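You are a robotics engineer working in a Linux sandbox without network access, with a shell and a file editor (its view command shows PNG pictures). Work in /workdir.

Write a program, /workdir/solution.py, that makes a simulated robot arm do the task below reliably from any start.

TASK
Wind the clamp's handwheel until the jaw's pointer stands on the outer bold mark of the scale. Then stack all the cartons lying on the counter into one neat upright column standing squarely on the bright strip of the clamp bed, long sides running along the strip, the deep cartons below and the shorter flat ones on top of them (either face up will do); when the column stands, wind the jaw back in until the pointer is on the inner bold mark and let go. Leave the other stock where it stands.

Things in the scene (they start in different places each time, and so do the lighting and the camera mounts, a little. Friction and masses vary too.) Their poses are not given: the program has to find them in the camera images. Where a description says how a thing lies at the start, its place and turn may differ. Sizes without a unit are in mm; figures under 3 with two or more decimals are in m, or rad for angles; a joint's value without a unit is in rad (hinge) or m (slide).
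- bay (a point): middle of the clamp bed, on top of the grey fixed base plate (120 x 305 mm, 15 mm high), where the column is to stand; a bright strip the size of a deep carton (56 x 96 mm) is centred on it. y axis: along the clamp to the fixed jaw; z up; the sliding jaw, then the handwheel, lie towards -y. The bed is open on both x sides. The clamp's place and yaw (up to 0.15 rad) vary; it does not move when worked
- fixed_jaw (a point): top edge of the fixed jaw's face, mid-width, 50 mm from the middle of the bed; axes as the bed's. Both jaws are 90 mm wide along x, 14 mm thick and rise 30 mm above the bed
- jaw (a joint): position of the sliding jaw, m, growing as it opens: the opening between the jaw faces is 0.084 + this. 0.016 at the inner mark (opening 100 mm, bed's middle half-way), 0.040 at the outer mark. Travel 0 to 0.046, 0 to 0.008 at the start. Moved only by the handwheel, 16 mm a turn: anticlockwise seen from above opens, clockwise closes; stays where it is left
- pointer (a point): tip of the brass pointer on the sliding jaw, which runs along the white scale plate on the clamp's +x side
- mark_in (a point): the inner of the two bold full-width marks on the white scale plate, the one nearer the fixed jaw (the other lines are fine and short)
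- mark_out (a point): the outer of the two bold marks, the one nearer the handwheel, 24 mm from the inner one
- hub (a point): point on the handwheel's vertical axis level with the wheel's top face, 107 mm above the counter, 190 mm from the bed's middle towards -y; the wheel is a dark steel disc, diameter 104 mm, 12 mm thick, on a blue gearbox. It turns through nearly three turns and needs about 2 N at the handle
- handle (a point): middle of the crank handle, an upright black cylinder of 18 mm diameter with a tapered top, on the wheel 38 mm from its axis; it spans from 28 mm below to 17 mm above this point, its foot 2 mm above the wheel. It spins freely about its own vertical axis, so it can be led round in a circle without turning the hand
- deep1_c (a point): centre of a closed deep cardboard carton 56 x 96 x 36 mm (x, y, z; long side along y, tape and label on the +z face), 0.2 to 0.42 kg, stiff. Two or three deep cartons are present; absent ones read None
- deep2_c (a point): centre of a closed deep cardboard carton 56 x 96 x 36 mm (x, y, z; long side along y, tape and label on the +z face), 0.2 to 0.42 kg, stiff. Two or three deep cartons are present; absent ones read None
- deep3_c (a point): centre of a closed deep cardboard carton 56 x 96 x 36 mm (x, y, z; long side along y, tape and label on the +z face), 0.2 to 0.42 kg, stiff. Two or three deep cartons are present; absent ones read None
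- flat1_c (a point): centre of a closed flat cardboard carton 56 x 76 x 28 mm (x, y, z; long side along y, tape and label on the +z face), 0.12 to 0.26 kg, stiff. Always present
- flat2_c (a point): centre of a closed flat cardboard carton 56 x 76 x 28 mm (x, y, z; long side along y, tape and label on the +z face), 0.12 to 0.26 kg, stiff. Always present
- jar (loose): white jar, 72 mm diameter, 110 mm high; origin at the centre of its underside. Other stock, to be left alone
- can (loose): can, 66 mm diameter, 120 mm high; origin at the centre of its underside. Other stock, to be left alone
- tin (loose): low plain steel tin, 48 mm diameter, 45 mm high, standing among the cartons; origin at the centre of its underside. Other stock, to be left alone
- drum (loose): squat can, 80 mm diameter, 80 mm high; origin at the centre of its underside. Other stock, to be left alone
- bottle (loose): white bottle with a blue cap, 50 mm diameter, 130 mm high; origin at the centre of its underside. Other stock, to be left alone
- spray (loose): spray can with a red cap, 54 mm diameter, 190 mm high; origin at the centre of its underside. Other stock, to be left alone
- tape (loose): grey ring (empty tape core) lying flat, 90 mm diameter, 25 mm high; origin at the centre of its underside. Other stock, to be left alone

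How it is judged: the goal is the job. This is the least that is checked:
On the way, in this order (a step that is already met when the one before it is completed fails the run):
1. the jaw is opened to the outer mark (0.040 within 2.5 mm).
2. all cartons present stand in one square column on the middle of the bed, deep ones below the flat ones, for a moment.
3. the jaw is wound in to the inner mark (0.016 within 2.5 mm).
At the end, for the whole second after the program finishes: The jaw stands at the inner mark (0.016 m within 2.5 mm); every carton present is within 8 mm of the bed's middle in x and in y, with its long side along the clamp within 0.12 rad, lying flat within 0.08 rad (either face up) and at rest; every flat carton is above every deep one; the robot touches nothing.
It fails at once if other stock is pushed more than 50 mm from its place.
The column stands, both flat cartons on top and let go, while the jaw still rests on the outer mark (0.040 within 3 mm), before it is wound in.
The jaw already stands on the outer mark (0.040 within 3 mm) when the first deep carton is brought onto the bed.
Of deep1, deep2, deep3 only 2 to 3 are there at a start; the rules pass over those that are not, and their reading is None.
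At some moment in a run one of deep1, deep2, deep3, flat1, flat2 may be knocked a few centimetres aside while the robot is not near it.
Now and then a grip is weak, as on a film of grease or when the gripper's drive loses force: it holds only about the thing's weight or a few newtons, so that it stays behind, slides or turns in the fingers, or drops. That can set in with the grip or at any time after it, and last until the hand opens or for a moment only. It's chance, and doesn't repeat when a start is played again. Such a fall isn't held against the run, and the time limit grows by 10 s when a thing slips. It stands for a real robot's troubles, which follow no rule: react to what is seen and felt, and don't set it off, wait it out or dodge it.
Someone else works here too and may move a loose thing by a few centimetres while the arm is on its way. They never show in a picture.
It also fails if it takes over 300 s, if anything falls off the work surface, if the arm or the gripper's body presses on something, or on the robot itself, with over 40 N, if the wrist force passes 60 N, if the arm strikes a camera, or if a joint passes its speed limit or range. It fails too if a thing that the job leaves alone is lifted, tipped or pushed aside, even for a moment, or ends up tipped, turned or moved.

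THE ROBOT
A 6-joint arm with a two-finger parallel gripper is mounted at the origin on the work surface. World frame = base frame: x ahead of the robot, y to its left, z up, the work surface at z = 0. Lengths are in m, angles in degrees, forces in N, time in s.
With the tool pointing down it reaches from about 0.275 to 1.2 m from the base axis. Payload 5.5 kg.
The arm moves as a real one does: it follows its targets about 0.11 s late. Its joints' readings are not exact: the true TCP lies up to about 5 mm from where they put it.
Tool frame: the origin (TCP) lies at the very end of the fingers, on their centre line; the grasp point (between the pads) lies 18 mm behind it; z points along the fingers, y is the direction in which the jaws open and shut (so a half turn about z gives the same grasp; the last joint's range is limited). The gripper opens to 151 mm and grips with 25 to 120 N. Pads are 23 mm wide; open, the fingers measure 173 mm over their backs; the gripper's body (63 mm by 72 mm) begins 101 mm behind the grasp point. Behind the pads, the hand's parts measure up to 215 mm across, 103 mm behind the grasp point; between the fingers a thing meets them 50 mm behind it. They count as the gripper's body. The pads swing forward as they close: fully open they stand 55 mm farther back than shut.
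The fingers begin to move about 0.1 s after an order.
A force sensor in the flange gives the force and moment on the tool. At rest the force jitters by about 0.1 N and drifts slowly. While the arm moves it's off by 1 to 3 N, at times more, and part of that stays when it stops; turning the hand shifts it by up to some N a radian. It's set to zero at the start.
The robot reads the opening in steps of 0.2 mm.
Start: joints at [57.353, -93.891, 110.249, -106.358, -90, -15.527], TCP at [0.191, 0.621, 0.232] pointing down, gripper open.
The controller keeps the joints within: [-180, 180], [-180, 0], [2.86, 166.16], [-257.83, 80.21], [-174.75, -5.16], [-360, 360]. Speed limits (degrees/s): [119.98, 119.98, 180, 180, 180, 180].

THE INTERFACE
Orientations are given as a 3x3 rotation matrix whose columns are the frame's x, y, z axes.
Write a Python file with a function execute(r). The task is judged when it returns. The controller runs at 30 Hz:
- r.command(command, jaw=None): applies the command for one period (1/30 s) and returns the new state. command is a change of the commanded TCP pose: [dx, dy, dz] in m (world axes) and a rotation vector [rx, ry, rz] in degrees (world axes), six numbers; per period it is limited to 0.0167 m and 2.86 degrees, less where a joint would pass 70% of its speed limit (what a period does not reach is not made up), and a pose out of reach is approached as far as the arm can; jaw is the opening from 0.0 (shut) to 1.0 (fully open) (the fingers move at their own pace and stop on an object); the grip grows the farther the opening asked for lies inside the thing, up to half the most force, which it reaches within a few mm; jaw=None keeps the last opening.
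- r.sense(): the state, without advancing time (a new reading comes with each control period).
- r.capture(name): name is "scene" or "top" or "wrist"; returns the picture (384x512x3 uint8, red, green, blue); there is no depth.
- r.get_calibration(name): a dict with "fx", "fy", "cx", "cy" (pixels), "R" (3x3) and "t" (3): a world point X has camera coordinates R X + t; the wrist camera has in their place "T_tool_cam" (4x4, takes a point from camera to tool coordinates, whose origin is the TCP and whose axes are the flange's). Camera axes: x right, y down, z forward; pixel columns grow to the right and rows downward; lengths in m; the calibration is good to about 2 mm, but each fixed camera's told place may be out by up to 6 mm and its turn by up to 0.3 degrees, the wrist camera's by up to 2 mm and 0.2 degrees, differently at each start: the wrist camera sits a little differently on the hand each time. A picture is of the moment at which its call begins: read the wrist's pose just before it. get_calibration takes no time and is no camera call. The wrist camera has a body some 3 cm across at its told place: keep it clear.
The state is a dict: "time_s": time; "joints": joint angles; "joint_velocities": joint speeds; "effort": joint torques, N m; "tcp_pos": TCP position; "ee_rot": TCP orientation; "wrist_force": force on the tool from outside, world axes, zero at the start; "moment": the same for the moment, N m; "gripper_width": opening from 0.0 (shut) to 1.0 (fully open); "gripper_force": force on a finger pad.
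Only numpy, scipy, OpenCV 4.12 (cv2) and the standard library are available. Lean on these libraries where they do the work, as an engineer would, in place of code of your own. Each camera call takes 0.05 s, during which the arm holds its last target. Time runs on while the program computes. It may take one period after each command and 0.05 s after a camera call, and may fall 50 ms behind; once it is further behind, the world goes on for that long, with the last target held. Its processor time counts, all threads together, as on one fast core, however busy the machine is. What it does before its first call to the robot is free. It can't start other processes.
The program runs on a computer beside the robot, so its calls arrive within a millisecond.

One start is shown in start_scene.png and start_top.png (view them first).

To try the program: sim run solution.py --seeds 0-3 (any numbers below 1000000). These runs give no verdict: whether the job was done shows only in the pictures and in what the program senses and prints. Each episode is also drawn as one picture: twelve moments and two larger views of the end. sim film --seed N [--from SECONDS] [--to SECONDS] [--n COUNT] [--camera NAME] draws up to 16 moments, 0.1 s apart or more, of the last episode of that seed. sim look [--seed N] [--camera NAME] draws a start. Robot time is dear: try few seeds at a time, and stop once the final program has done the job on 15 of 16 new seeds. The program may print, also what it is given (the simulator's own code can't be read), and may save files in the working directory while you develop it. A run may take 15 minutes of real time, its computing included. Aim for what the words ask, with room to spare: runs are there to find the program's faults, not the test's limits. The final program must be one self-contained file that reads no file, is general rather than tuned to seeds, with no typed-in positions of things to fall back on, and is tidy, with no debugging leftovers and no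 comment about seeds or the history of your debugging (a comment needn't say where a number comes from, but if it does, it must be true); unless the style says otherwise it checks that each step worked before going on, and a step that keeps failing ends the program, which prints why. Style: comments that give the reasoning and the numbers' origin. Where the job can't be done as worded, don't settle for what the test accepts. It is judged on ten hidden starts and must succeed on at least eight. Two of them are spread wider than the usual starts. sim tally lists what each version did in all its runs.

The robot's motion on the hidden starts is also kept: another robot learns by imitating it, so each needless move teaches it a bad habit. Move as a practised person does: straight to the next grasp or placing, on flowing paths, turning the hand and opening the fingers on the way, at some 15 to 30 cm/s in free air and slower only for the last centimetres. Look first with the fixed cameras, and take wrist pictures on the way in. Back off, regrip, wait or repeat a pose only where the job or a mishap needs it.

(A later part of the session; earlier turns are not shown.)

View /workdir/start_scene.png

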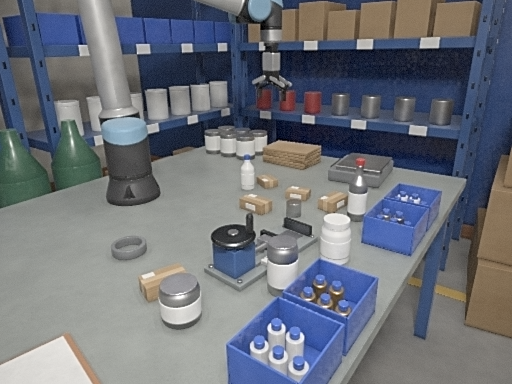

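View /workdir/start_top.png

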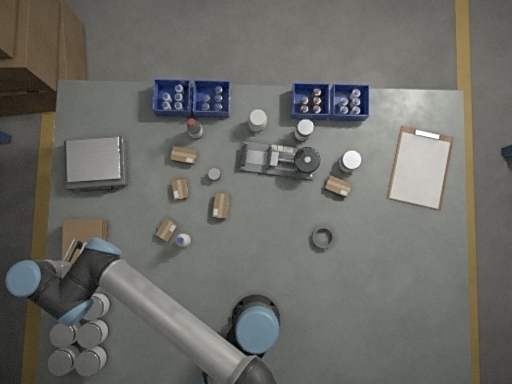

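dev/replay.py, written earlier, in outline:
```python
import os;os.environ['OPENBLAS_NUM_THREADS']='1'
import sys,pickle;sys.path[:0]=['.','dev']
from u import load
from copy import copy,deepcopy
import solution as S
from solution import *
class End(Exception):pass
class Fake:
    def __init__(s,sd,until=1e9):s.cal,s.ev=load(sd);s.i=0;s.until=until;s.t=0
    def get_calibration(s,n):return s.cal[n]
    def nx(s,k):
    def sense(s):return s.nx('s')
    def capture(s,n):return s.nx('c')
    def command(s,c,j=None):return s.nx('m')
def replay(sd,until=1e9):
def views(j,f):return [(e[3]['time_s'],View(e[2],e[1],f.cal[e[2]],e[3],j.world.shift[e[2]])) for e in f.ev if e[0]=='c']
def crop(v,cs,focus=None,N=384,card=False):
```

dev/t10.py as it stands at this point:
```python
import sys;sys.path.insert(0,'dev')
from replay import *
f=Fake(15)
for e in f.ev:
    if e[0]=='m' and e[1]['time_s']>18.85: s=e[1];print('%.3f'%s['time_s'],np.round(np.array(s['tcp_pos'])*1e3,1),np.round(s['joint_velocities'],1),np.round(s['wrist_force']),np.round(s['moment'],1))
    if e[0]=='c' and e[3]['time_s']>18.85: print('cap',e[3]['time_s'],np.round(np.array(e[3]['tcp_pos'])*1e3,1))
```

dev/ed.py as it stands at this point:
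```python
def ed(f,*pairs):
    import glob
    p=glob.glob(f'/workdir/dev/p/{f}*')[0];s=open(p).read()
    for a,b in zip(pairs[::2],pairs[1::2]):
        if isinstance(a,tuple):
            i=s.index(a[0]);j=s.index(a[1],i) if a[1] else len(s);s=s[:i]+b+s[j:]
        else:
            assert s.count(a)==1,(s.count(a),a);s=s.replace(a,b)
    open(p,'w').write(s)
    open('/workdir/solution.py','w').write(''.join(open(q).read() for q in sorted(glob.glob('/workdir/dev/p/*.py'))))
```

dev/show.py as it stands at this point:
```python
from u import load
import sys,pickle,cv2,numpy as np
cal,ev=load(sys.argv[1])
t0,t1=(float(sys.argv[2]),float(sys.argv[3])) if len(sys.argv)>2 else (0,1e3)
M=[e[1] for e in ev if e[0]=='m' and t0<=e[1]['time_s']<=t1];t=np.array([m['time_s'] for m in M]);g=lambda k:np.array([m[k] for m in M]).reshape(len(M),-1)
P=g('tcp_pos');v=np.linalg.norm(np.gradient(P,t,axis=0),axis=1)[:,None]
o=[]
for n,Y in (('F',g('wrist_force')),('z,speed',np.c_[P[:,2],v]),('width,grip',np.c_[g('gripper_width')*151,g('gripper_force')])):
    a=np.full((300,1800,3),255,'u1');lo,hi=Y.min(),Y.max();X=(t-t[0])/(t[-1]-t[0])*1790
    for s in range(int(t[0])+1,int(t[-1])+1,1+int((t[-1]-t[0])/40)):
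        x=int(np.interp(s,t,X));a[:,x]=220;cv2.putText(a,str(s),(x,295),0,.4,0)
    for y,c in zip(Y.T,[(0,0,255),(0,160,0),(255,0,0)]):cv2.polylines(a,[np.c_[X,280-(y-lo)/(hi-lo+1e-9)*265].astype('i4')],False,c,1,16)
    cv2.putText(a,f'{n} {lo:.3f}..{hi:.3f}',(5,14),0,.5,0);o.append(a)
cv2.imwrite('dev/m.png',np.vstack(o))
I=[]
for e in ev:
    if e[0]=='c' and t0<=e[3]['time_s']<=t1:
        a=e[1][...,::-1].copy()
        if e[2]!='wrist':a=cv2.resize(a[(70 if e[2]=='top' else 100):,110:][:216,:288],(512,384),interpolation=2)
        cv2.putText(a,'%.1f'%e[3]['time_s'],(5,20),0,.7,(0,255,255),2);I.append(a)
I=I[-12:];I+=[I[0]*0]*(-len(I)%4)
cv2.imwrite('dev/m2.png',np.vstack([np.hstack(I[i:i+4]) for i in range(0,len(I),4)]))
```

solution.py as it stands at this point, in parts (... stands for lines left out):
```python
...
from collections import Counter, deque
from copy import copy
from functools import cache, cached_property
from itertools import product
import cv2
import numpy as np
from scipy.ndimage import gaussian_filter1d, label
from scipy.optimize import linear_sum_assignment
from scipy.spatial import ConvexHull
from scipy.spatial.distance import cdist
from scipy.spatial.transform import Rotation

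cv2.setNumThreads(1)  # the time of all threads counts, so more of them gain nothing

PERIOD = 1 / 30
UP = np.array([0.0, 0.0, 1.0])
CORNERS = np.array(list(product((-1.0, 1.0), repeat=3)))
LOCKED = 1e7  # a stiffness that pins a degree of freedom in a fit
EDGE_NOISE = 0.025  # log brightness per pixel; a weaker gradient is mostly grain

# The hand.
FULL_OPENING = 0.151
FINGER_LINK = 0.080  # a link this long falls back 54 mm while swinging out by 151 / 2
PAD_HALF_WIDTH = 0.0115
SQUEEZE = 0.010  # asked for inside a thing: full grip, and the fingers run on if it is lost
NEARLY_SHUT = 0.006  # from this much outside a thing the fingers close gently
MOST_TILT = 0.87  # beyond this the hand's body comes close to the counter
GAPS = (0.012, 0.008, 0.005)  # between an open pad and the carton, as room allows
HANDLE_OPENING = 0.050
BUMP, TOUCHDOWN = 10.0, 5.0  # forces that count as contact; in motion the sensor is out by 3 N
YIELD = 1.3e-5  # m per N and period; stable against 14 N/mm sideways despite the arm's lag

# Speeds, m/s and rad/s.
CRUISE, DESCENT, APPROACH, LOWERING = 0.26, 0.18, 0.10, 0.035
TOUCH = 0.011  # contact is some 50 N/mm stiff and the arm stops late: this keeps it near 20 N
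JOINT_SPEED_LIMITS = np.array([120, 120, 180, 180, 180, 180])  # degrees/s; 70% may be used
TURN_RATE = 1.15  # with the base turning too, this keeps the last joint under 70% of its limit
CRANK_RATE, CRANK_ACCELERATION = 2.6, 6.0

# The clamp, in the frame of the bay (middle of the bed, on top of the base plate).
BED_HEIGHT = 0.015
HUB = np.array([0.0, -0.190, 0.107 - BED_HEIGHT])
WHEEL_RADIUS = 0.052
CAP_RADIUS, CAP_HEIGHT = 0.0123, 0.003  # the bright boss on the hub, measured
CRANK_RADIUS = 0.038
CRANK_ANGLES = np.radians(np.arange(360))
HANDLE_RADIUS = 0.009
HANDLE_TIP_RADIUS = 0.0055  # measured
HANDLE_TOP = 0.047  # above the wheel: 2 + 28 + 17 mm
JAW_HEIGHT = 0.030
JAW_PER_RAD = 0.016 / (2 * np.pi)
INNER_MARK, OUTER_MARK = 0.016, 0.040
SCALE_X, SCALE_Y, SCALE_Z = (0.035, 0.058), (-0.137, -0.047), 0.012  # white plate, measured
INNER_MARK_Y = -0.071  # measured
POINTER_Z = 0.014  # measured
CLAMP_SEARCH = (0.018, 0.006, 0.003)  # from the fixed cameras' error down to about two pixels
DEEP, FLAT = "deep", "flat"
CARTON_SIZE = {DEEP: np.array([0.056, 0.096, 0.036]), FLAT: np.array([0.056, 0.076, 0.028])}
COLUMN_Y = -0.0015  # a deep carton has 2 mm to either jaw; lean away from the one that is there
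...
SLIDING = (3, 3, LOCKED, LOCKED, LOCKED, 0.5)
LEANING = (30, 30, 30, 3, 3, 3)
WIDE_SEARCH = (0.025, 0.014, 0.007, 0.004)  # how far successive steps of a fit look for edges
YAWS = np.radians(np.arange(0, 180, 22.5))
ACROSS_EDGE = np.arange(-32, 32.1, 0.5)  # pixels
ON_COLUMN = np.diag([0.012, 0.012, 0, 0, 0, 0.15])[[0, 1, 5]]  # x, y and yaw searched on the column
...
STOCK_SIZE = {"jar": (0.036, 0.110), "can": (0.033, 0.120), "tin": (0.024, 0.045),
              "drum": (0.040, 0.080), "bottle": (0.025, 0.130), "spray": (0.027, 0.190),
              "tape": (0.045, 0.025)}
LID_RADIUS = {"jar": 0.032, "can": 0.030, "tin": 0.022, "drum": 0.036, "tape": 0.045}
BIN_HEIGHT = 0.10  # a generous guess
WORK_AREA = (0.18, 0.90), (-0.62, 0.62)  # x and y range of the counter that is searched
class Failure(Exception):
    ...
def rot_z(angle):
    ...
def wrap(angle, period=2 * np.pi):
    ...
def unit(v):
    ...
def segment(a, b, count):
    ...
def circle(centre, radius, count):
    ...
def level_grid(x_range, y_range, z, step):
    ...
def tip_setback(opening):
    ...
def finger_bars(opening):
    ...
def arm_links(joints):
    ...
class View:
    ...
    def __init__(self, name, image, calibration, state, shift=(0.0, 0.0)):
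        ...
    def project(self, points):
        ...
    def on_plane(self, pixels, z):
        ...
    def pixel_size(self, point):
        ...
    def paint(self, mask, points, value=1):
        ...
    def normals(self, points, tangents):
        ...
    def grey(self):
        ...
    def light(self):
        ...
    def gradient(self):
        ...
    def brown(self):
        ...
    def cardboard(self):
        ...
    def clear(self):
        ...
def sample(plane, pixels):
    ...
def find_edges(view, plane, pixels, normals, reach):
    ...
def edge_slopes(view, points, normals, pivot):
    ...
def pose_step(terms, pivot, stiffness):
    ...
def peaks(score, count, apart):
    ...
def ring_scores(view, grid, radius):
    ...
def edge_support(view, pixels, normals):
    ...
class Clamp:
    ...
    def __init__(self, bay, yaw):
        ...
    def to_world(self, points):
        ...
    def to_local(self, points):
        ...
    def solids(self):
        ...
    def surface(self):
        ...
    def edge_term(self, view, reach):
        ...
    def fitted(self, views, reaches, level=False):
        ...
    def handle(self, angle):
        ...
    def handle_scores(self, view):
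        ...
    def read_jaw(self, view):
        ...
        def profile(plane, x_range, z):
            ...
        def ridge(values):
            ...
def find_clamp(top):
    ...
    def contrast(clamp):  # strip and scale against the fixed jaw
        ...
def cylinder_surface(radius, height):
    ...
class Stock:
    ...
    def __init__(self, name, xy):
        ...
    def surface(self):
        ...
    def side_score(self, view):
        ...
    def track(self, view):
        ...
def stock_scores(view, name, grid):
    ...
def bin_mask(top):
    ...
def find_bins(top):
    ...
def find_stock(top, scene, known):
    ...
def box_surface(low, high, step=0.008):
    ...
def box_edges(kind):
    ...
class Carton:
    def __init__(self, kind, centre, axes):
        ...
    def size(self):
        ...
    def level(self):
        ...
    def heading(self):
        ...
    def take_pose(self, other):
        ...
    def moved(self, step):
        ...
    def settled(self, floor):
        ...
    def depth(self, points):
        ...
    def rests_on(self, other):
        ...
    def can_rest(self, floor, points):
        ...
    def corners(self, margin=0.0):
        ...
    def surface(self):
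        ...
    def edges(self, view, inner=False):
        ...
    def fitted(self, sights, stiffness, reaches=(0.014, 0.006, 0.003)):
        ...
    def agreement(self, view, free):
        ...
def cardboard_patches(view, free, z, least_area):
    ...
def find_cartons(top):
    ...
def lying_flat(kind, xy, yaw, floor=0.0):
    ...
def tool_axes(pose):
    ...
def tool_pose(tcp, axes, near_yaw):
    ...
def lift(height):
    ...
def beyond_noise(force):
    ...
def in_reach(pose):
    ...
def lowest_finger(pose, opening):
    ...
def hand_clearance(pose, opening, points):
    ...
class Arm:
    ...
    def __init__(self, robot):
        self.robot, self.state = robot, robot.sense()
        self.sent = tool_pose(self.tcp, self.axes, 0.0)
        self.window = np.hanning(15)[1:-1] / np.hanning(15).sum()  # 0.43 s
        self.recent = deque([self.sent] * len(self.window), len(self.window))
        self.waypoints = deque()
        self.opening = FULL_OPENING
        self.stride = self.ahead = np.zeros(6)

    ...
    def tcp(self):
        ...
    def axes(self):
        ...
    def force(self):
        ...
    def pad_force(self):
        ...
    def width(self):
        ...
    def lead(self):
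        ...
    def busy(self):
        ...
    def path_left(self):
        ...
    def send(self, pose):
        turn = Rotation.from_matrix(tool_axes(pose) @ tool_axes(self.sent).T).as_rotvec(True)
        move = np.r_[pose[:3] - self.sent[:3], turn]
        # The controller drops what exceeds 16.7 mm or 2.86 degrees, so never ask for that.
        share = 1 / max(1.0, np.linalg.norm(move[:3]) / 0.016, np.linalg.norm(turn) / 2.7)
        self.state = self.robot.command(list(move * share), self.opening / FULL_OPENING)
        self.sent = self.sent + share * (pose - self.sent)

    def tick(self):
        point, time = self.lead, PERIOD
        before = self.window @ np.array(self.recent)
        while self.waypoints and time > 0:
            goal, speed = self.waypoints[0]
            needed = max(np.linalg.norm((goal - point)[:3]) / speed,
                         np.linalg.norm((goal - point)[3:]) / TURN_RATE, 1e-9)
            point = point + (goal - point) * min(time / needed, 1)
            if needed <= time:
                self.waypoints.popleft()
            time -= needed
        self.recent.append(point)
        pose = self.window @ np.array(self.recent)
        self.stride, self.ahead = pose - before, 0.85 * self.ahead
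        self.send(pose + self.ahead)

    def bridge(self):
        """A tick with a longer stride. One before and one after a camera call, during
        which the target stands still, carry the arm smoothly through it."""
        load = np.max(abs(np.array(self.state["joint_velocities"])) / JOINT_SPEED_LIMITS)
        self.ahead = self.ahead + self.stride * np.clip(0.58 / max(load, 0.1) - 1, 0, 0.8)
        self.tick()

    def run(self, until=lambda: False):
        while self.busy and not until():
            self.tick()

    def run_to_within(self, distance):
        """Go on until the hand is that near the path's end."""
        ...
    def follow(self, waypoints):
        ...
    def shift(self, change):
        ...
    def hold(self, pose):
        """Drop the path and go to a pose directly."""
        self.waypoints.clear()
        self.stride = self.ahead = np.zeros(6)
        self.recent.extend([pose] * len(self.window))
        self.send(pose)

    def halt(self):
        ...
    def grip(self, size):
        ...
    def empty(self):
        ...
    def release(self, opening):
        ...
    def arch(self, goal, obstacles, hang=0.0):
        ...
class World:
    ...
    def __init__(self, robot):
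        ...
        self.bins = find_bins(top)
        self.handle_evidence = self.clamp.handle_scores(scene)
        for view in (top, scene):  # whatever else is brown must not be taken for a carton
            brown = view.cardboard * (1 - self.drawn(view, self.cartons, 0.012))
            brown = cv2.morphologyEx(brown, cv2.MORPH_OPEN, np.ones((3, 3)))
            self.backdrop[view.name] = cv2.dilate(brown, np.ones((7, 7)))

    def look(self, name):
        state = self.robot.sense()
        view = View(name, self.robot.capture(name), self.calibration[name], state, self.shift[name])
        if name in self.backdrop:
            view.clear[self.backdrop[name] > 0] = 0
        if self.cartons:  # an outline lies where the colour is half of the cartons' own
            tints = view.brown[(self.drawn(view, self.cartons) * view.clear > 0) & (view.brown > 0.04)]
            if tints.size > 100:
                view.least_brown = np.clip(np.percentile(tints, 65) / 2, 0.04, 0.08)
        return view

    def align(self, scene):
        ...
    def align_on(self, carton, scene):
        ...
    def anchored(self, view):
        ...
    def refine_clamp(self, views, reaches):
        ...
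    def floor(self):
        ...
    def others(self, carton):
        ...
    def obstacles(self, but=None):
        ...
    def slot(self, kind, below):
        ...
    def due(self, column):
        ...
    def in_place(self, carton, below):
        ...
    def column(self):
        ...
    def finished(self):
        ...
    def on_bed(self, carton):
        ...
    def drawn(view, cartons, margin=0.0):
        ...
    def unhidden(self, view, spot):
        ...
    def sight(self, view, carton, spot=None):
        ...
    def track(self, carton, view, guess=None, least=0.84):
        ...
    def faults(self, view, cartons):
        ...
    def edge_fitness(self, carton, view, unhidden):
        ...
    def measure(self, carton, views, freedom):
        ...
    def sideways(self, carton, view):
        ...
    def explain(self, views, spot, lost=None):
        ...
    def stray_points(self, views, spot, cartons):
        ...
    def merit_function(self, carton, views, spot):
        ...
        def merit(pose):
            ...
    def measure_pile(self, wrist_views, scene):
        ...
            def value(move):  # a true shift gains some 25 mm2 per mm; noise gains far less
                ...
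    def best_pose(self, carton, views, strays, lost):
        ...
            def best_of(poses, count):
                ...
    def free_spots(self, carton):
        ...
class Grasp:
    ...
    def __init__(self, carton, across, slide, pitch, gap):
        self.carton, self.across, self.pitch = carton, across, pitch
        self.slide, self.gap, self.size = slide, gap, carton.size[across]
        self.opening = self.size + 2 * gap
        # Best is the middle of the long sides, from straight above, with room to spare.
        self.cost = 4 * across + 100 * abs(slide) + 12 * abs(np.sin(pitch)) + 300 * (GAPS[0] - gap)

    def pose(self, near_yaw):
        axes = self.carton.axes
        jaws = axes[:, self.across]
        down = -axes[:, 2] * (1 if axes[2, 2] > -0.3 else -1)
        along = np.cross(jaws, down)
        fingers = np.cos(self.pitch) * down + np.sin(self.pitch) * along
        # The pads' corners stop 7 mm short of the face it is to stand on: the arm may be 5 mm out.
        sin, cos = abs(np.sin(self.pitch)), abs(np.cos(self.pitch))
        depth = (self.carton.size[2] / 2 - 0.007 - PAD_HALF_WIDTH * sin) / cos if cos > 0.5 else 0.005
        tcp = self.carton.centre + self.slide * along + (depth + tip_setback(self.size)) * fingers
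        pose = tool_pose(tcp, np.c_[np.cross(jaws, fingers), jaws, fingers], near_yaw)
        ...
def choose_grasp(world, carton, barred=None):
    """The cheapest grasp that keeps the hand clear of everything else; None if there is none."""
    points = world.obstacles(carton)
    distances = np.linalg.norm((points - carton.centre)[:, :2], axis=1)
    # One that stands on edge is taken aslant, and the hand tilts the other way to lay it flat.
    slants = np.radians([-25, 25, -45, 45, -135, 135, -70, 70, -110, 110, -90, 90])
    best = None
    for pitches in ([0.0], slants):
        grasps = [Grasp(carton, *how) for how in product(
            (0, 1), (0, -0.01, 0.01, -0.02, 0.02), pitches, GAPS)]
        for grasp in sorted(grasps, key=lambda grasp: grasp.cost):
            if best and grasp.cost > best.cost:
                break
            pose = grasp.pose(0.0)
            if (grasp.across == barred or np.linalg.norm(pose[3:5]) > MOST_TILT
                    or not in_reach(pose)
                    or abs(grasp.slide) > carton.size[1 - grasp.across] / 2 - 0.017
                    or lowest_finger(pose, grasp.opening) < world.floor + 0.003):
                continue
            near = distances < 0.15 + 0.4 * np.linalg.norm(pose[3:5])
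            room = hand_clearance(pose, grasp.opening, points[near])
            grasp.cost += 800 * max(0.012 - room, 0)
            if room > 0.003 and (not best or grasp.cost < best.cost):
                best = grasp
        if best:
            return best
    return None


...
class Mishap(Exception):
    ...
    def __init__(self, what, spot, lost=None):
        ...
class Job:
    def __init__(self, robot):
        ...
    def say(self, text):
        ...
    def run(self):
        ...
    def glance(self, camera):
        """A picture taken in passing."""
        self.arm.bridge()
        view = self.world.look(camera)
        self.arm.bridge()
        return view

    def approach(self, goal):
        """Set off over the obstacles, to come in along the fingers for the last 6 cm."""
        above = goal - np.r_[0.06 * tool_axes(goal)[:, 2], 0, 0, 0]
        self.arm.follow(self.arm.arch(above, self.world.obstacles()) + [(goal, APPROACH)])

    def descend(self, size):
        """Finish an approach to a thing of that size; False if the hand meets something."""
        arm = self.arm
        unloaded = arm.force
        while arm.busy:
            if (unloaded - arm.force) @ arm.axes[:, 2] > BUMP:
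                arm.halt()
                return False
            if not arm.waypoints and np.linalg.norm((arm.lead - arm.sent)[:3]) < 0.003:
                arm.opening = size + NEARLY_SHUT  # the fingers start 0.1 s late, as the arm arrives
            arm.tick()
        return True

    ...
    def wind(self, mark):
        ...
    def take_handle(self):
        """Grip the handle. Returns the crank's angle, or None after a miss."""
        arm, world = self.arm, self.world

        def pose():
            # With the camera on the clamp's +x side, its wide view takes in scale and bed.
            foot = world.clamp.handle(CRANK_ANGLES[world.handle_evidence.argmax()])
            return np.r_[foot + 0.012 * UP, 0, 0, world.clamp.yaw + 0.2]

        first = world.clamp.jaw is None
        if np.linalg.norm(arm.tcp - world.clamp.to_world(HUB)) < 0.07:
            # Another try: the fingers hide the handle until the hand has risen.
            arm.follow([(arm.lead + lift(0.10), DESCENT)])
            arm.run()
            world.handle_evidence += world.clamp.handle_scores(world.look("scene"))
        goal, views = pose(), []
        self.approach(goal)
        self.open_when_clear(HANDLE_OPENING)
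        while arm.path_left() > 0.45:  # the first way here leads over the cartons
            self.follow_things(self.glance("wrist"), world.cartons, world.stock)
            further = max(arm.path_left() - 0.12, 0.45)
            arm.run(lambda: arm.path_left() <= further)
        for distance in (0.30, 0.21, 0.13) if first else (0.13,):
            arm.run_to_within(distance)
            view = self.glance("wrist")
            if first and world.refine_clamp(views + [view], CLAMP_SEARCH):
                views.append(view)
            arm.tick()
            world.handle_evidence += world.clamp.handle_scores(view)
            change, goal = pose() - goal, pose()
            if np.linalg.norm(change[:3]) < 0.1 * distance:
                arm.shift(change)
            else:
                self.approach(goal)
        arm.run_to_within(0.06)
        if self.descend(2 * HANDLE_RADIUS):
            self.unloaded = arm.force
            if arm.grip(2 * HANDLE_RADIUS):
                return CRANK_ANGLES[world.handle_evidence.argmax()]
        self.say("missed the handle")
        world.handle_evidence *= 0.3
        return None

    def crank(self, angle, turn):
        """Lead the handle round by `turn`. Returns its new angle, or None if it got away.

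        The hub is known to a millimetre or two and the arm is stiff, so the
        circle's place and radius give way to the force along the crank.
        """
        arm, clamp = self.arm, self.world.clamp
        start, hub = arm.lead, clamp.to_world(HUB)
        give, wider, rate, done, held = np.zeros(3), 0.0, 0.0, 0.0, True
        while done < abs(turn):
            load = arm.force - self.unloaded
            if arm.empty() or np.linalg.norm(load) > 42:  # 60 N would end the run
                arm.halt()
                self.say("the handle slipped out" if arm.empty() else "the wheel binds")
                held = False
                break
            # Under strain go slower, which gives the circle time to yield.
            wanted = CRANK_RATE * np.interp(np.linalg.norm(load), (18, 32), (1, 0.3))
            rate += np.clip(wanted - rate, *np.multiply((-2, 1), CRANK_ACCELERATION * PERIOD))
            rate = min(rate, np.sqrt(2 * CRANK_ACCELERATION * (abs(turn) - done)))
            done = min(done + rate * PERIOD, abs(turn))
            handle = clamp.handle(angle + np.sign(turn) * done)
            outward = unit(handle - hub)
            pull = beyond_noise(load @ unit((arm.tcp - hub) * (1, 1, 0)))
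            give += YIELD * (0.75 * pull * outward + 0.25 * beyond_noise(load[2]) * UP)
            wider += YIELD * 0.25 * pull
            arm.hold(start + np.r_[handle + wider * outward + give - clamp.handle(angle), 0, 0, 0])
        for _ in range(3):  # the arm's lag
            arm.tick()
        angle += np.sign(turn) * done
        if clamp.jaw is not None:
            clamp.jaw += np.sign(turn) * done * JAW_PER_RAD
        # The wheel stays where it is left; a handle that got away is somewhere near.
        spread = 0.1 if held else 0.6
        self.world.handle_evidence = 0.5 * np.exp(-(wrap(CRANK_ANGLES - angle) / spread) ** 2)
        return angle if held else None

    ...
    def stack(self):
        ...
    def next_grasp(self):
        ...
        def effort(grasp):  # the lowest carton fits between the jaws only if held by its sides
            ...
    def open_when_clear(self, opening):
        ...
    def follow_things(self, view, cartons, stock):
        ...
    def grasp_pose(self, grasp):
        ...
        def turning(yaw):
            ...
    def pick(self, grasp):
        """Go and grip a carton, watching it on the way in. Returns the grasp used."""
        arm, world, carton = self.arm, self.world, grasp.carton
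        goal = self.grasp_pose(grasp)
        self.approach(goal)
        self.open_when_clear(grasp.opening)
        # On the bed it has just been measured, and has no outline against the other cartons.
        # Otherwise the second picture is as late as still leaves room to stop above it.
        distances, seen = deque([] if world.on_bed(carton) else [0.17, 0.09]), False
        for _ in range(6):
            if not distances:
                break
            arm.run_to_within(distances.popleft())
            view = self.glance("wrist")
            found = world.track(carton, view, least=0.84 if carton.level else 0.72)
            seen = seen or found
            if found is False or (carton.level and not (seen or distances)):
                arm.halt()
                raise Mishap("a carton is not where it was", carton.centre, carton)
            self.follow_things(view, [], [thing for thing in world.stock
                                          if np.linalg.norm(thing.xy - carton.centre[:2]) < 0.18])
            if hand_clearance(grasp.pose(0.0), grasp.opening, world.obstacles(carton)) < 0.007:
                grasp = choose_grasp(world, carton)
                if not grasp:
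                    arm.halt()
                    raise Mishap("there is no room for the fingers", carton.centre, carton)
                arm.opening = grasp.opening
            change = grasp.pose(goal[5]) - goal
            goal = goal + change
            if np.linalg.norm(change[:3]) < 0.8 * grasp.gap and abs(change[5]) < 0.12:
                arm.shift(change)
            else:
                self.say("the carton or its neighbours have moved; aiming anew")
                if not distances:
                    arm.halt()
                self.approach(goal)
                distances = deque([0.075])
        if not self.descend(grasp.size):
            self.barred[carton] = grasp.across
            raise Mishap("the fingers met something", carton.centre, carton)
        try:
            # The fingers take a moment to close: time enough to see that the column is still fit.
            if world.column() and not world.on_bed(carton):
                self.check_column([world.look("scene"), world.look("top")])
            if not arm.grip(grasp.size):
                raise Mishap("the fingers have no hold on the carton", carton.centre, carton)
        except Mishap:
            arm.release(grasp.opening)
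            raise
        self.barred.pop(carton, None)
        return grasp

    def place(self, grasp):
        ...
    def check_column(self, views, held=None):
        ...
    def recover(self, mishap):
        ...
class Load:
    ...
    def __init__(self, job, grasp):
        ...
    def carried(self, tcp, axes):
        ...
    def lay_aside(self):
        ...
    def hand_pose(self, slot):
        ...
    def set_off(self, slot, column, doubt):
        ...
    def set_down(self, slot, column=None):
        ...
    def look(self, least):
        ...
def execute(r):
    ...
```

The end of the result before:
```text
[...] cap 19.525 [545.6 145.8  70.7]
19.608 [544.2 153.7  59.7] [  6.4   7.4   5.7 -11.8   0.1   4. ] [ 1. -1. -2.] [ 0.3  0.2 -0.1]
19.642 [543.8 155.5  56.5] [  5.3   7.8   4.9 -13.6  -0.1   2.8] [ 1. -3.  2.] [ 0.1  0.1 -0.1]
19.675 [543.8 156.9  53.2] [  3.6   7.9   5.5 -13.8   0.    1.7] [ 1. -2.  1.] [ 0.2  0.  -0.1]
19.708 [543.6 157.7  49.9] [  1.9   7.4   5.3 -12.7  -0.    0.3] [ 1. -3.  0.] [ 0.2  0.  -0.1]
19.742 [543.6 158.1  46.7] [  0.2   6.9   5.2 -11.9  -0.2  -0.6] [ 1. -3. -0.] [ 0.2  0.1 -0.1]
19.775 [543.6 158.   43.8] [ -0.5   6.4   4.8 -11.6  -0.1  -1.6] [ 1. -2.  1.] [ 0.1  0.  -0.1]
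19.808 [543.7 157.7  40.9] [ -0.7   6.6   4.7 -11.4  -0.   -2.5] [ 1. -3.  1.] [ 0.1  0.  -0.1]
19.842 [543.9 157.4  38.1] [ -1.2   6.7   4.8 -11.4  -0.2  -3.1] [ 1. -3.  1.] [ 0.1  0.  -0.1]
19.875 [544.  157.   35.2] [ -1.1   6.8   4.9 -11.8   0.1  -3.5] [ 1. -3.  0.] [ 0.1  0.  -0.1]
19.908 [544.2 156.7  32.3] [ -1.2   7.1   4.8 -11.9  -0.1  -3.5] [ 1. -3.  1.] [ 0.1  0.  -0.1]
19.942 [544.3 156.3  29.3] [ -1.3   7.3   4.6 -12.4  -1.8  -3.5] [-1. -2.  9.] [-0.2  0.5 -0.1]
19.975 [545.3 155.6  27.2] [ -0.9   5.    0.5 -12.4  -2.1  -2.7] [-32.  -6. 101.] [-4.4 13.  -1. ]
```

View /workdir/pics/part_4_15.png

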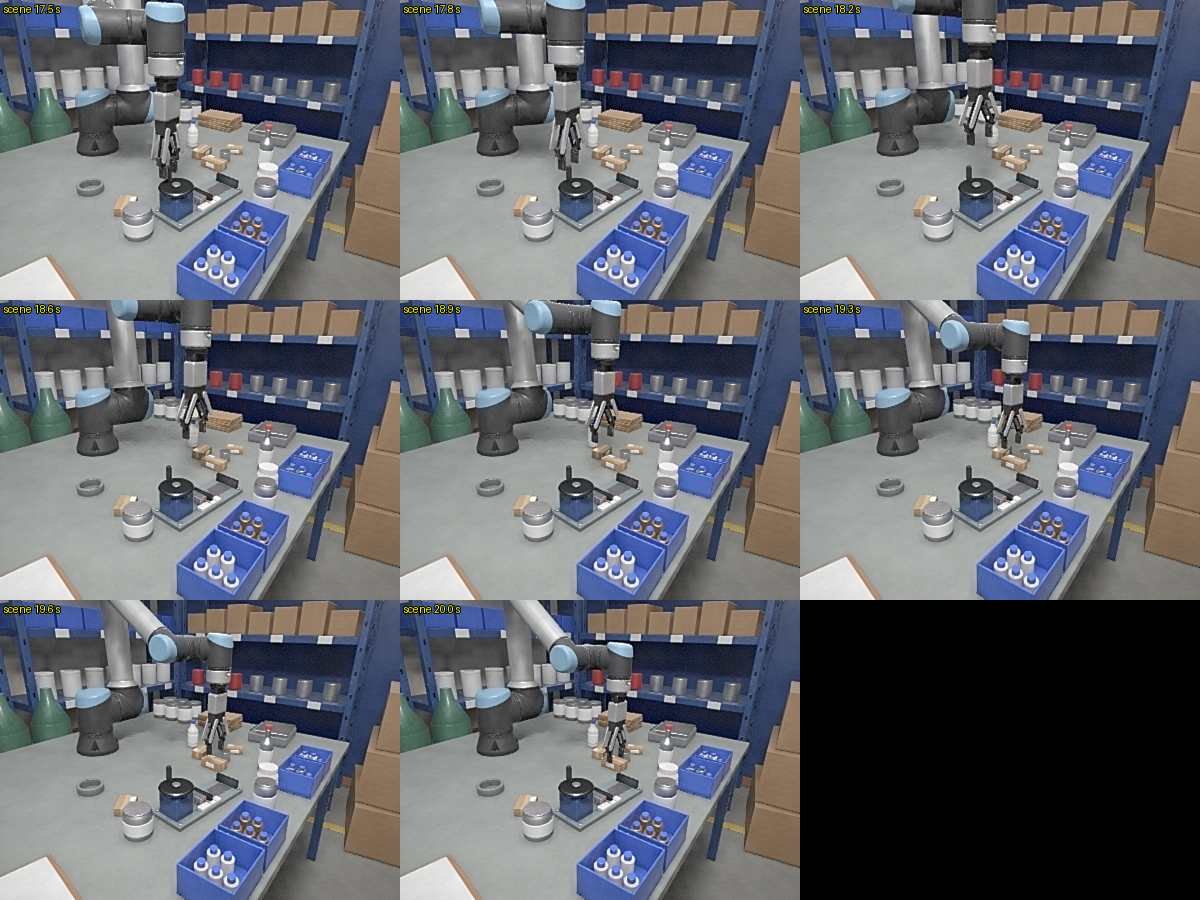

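```bash
cd /workdir; cat > dev/t10.py <<'E'
import sys;sys.path.insert(0,'dev')
from replay import *
tr=World.track
def T(s,c,v,*a,**k):
    r=tr(s,c,v,*a,**k)
    if r:print(' track',v.name,v.tcp*1e3,c.centre*1e3,round(c.heading,3))
    return r
World.track=T
j,f=replay(15);print(j.world.clamp.bay,[(s.name,s.xy) for s in j.world.stock if s.name=='tin'])
from scipy.spatial.transform import Slerp
for sd in (15,17,2,5,6,7,8,9,10,11,12,16,18):
    f=Fake(sd);w=World(f);V=[];tags=[]
    M={e[1]['time_s']:e[1] for e in f.ev if e[0] in 'ms'};ts=np.array(sorted(M));P=np.array([M[t]['tcp_pos'] for t in ts]);Sl=Slerp(ts,Rotation.from_matrix([M[t]['ee_rot'] for t in ts]))
    def vw(e,tau=0):
        t=e[3]['time_s']-tau;s=dict(e[3],tcp_pos=[np.interp(t,ts,p) for p in P.T],ee_rot=Sl(t).as_matrix());return View('wrist',e[1],f.cal['wrist'],s)
    for e in f.ev:
        if e[0]=='m':tags=e[4]
        if e[0]=='c' and e[2]=='wrist':V.append((tags,e))
        if 'pick' in tags and 'grip' in tags:break
    B=[vw(e) for t,e in V if 'crank' in t or 'grip' in t];B=[B[0],B[-1]]
    c,h=w.clamp.fitted(B,(.018,.006,.003,.003));s='%2d %.2f |'%(sd,h)
    for t,e in V:
        if 'crank' in t or 'grip' in t:continue
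        v=vw(e);d,h=c.fitted([v],(.012,.006,.003),level=True)
        if h<.45:continue
        p=c.to_world((0,-.1,0));u=vw(e,.02);vel=(p-(v.origin+(p-u.origin)@u.R.T@v.R))/-.02
        ray=p-v.origin;vel=vel-ray*vel[2]/ray[2]
        err=d.to_world((0,-.1,0))-p;sp=np.linalg.norm(vel)
        s+=' v%.2f tau %4.1f perp %4.1f |'%(sp,err@vel/sp**2*1e3,np.cross(unit(vel),err)[2]*1e3)
    print(s)
E
python3 dev/t10.py
```

```text
 track wrist [191.3532 621.2122 232.0068] [535.7209 350.0047  14.    ] 2.072
 track wrist [191.3532 621.2122 232.0068] [547.6903 147.0405  18.    ] 1.453
 track wrist [241.182  523.0374 245.0298] [537.4806 345.978   14.    ] 2.055
 track wrist [241.182  523.0374 245.0298] [436.0971 216.8585  18.    ] 0.142
 track wrist [241.182  523.0374 245.0298] [545.6921 142.166   18.    ] 1.37
 track wrist [323.5297 359.9794 243.0232] [ 489.8394 -289.6537   14.    ] 0.551
 track wrist [323.5297 359.9794 243.0232] [536.2028 349.9768  14.    ] 2.058
 track wrist [323.5297 359.9794 243.0232] [435.8673 218.4479  18.    ] 0.14
 track wrist [323.5297 359.9794 243.0232] [545.4563 145.3321  18.    ] 1.426
   9.1 s  the handle slipped out
  12.0 s  missed the handle
  17.2 s  pointer at 39.8 mm, mark at 40
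 track wrist [559.5218  57.1907 134.0478] [544.0316 155.4837  19.3086] 1.453
  19.2 s  the carton or its neighbours have moved; aiming anew
 track wrist [545.5942 145.7926  70.6997] [544.8183 154.4821  19.3086] 1.466
diverged at 19.975
[ 0.6649 -0.0291  0.0163] [('tin', array([0.5475, 0.2335]))]
15 0.97 | v0.28 tau 16.2 perp -0.4 | v0.30 tau 16.9 perp -0.6 | v0.26 tau 16.9 perp -0.7 | v0.02 tau -9.3 perp  0.5 | v0.02 tau -8.6 perp  0.4 | v0.28 tau  4.4 perp -0.2 | v0.25 tau 17.5 perp -2.1 |
17 0.84 | v0.00 tau -16156.6 perp  2.4 | v0.35 tau  3.8 perp  2.6 | v0.29 tau  5.2 perp  2.6 | v0.26 tau  9.4 perp  0.6 | v0.30 tau  6.6 perp -0.3 | v0.22 tau  4.7 perp -0.3 | v0.01 tau -69.6 perp  0.5 |
 2 0.88 | v0.29 tau 18.1 perp  2.6 | v0.27 tau 22.1 perp  0.4 | v0.26 tau 18.0 perp  0.3 | v0.25 tau 12.3 perp -0.6 |
 5 0.87 | v0.35 tau -1.8 perp  1.4 | v0.26 tau  8.6 perp  1.3 | v0.23 tau  8.6 perp  0.5 | v0.24 tau  6.5 perp -0.0 | v0.31 tau -5.5 perp -1.2 | v0.03 tau 25.3 perp  2.0 | v0.01 tau -17.9 perp  2.3 | v0.27 tau -4.2 perp  0.0 |
 6 0.99 | v0.30 tau -0.2 perp -0.2 | v0.26 tau  7.4 perp  1.1 | v0.25 tau  5.9 perp  0.5 | v0.24 tau  4.5 perp  0.0 | v0.21 tau -0.1 perp -0.3 |
 7 0.97 | v0.38 tau  2.6 perp  3.0 | v0.31 tau -0.1 perp  4.6 | v0.28 tau  9.2 perp  1.3 | v0.26 tau  7.5 perp  0.6 | v0.24 tau  6.0 perp -0.1 | v0.24 tau  3.2 perp -0.5 |
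 8 0.91 | v0.30 tau  7.8 perp  6.0 | v0.27 tau 19.8 perp  0.2 | v0.24 tau 18.8 perp -0.5 | v0.24 tau 11.8 perp -0.6 |
 9 0.90 | v0.00 tau -3286.1 perp  0.7 | v0.35 tau  3.2 perp  0.9 | v0.29 tau  4.2 perp  4.2 | v0.27 tau 16.1 perp  2.2 | v0.27 tau 13.5 perp  1.5 | v0.24 tau 11.1 perp  0.4 | v0.35 tau -0.2 perp -1.0 |
10 0.95 | v0.31 tau  4.0 perp -0.4 | v0.27 tau  6.8 perp  0.5 | v0.28 tau  4.6 perp  0.2 | v0.23 tau  4.9 perp -0.2 | v0.38 tau  0.5 perp -1.2 | v0.40 tau -1.1 perp  2.3 |
11 0.99 | v0.00 tau 21973.1 perp  0.8 | v0.36 tau  5.0 perp  5.8 | v0.30 tau  8.8 perp  4.5 | v0.26 tau 25.3 perp  2.1 | v0.26 tau 22.4 perp  0.4 | v0.24 tau 17.8 perp -0.1 | v0.27 tau 15.4 perp -0.3 | v0.22 tau 13.1 perp  2.9 |
12 0.91 | v0.00 tau -39532.4 perp  3.1 | v0.38 tau -2.3 perp -2.8 | v0.29 tau  3.3 perp  0.7 | v0.29 tau  4.6 perp  0.2 | v0.26 tau  3.6 perp -0.1 | v0.32 tau  3.7 perp  0.0 | v0.22 tau  9.7 perp -0.8 |
16 0.94 | v0.36 tau  1.2 perp  3.0 | v0.30 tau  3.6 perp  3.1 | v0.26 tau 12.3 perp  0.5 | v0.22 tau 10.6 perp -0.3 | v0.24 tau  5.7 perp -0.4 | v0.01 tau -47.9 perp  0.5 |
18 0.97 | v0.32 tau  6.1 perp  1.1 | v0.29 tau 11.5 perp  0.8 | v0.31 tau 11.5 perp  0.1 | v0.25 tau 10.6 perp -0.3 | v0.01 tau -26.0 perp  0.2 | v0.02 tau -28.5 perp  0.2 |
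```

```bash
cd /workdir/dev; python3 - <<'E'
from ed import ed
ed('10','''APPROACH, LOWERING = 0.26, 0.18, 0.10, 0.035
''','''APPROACH, LOWERING = 0.26, 0.18, 0.10, 0.035
THREADING = 0.022  # into a tight spot: a finger that lands on an edge stops at about 40 N
''','''PERIOD = 1 / 30
''','''PERIOD = 1 / 30
SUBSTEPS = 5  # steps of the path's own clock in a period
''','''EDGE_NOISE =''','''BLUR_DELAY = 0.012  # s; in motion, a wrist picture's blurred edges trail by 4 to 22 ms (measured)
EDGE_NOISE =''')
ed('50','''np.hanning(15)[1:-1] / np.hanning(15).sum()  # 0.43 s''','''np.hanning(14 * SUBSTEPS) / np.hanning(14 * SUBSTEPS).sum()  # 0.47 s''',
'''        self.opening = FULL_OPENING
        self.stride = self.ahead = np.zeros(6)
''','''        self.opening = FULL_OPENING
''','''        self.stride = self.ahead = np.zeros(6)
''','',
('    def tick(self):','    def run(self, until'),'''    def tick(self, steps=SUBSTEPS):
        for _ in range(steps):
            point, time = self.lead, PERIOD / SUBSTEPS
            while self.waypoints and time > 0:
                goal, speed = self.waypoints[0]
                needed = max(np.linalg.norm((goal - point)[:3]) / speed,
                             np.linalg.norm((goal - point)[3:]) / TURN_RATE, 1e-9)
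                point = point + (goal - point) * min(time / needed, 1)
                if needed <= time:
                    self.waypoints.popleft()
                time -= needed
            self.recent.append(point)
        self.send(self.window @ np.array(self.recent))

    def bridge(self):
        """A tick that goes further along the path, as far as the joints' speeds allow.

        One before and one after a camera call, during which the target stands
        still, carry the arm smoothly through it.
        """
        load = np.max(abs(np.array(self.state["joint_velocities"])) / JOINT_SPEED_LIMITS)
        self.tick(int(SUBSTEPS * np.clip(0.58 / max(load, 0.1), 1, 1.8)))

''')
ed('60','''    def look(self, name):
        state = self.robot.sense()
''','''    def look(self, name, earlier=None):
        """Take a picture. On the move, an `earlier` state serves to allow for the blur."""
        state = dict(self.robot.sense())
        if earlier:
            share = BLUR_DELAY / (state["time_s"] - earlier["time_s"])
            for key in ("tcp_pos", "ee_rot"):
                state[key] = (1 - share) * np.array(state[key]) + share * np.array(earlier[key])
''',
'''        self.opening = self.size + 2 * gap
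        # Best is the middle of the long sides, from straight above, with room to spare.
        self.cost = 4 * across + 100 * abs(slide) + 12 * abs(np.sin(pitch)) + 300 * (GAPS[0] - gap)
''','''        self.opening = self.size + 2 * gap
        self.room = np.inf  # between the hand and other things, once that is worked out

    @property
    def cost(self):
        """Best is the middle of the long sides, from above, with room on both sides of a finger."""
        lack = np.maximum(GAPS[0] - np.array([self.gap, self.room]), 0)
        return (4 * self.across + 100 * abs(self.slide) + 12 * abs(np.sin(self.pitch))
                + 1e5 * lack @ lack)

    @property
    def tight(self):
        """The camera's mount, the blur and the fit can add up to 8 mm at the very worst."""
        return min(self.gap, self.room) < 0.009
''',
'''            room = hand_clearance(pose, grasp.opening, points[near])
            grasp.cost += 800 * max(0.012 - room, 0)
            if room > 0.003''','''            grasp.room = hand_clearance(pose, grasp.opening, points[near])
            if grasp.room > 0.003''')
ed('70','''        self.arm.bridge()
        view = self.world.look(camera)
''','''        earlier = self.arm.state
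        self.arm.bridge()
        view = self.world.look(camera, earlier)
''',
('    def approach(self, goal):','    def descend'),'''    def approach(self, goal, grasp=None):
        """Set off over the obstacles, to come in along the fingers for the last 6 cm."""
        back = -np.r_[tool_axes(goal)[:, 2], 0, 0, 0]
        path = self.arm.arch(goal + 0.06 * back, self.world.obstacles())
        if grasp and grasp.tight:  # go slowly past the top edges of the carton and its neighbours
            edge = min(grasp.carton.corners()[:, 2].max() - lowest_finger(goal, grasp.opening), 0.04)
            path += [(goal + (edge + 0.018) * back, APPROACH),
                     (goal + (edge - 0.005) * back, THREADING)]
        self.arm.follow(path + [(goal, APPROACH)])

''',
'''        self.approach(goal)
        self.open_when_clear(grasp.opening)''','''        self.approach(goal, grasp)
        self.open_when_clear(grasp.opening)''',
'''            if hand_clearance(grasp.pose(0.0)''','''            was_tight = grasp.tight
            if hand_clearance(grasp.pose(0.0)''',
'''            if np.linalg.norm(change[:3]) < 0.8 * grasp.gap and abs(change[5]) < 0.12:
                arm.shift(change)
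''','''            # A late correction is only half made by the time the fingertips reach the carton.
            in_time = distances or abs(change[:3] @ arm.axes[:, 1]) < 0.6 * grasp.gap
            if (in_time and np.linalg.norm(change[:3]) < 0.015 and abs(change[5]) < 0.12
                    and grasp.tight <= was_tight):
                arm.shift(change)
''','''                self.approach(goal)
                distances''','''                self.approach(goal, grasp)
                distances''',
'''        spread = 0.1 if held else 0.6
        self.world.handle_evidence = 0.5 * np''','''        weight, spread = (0.5, 0.1) if held else (0.1, 1.5)
        self.world.handle_evidence = weight * np''')
E
cd ..; python3 dev/show.py 17 20 40
```

View /workdir/dev/m.png

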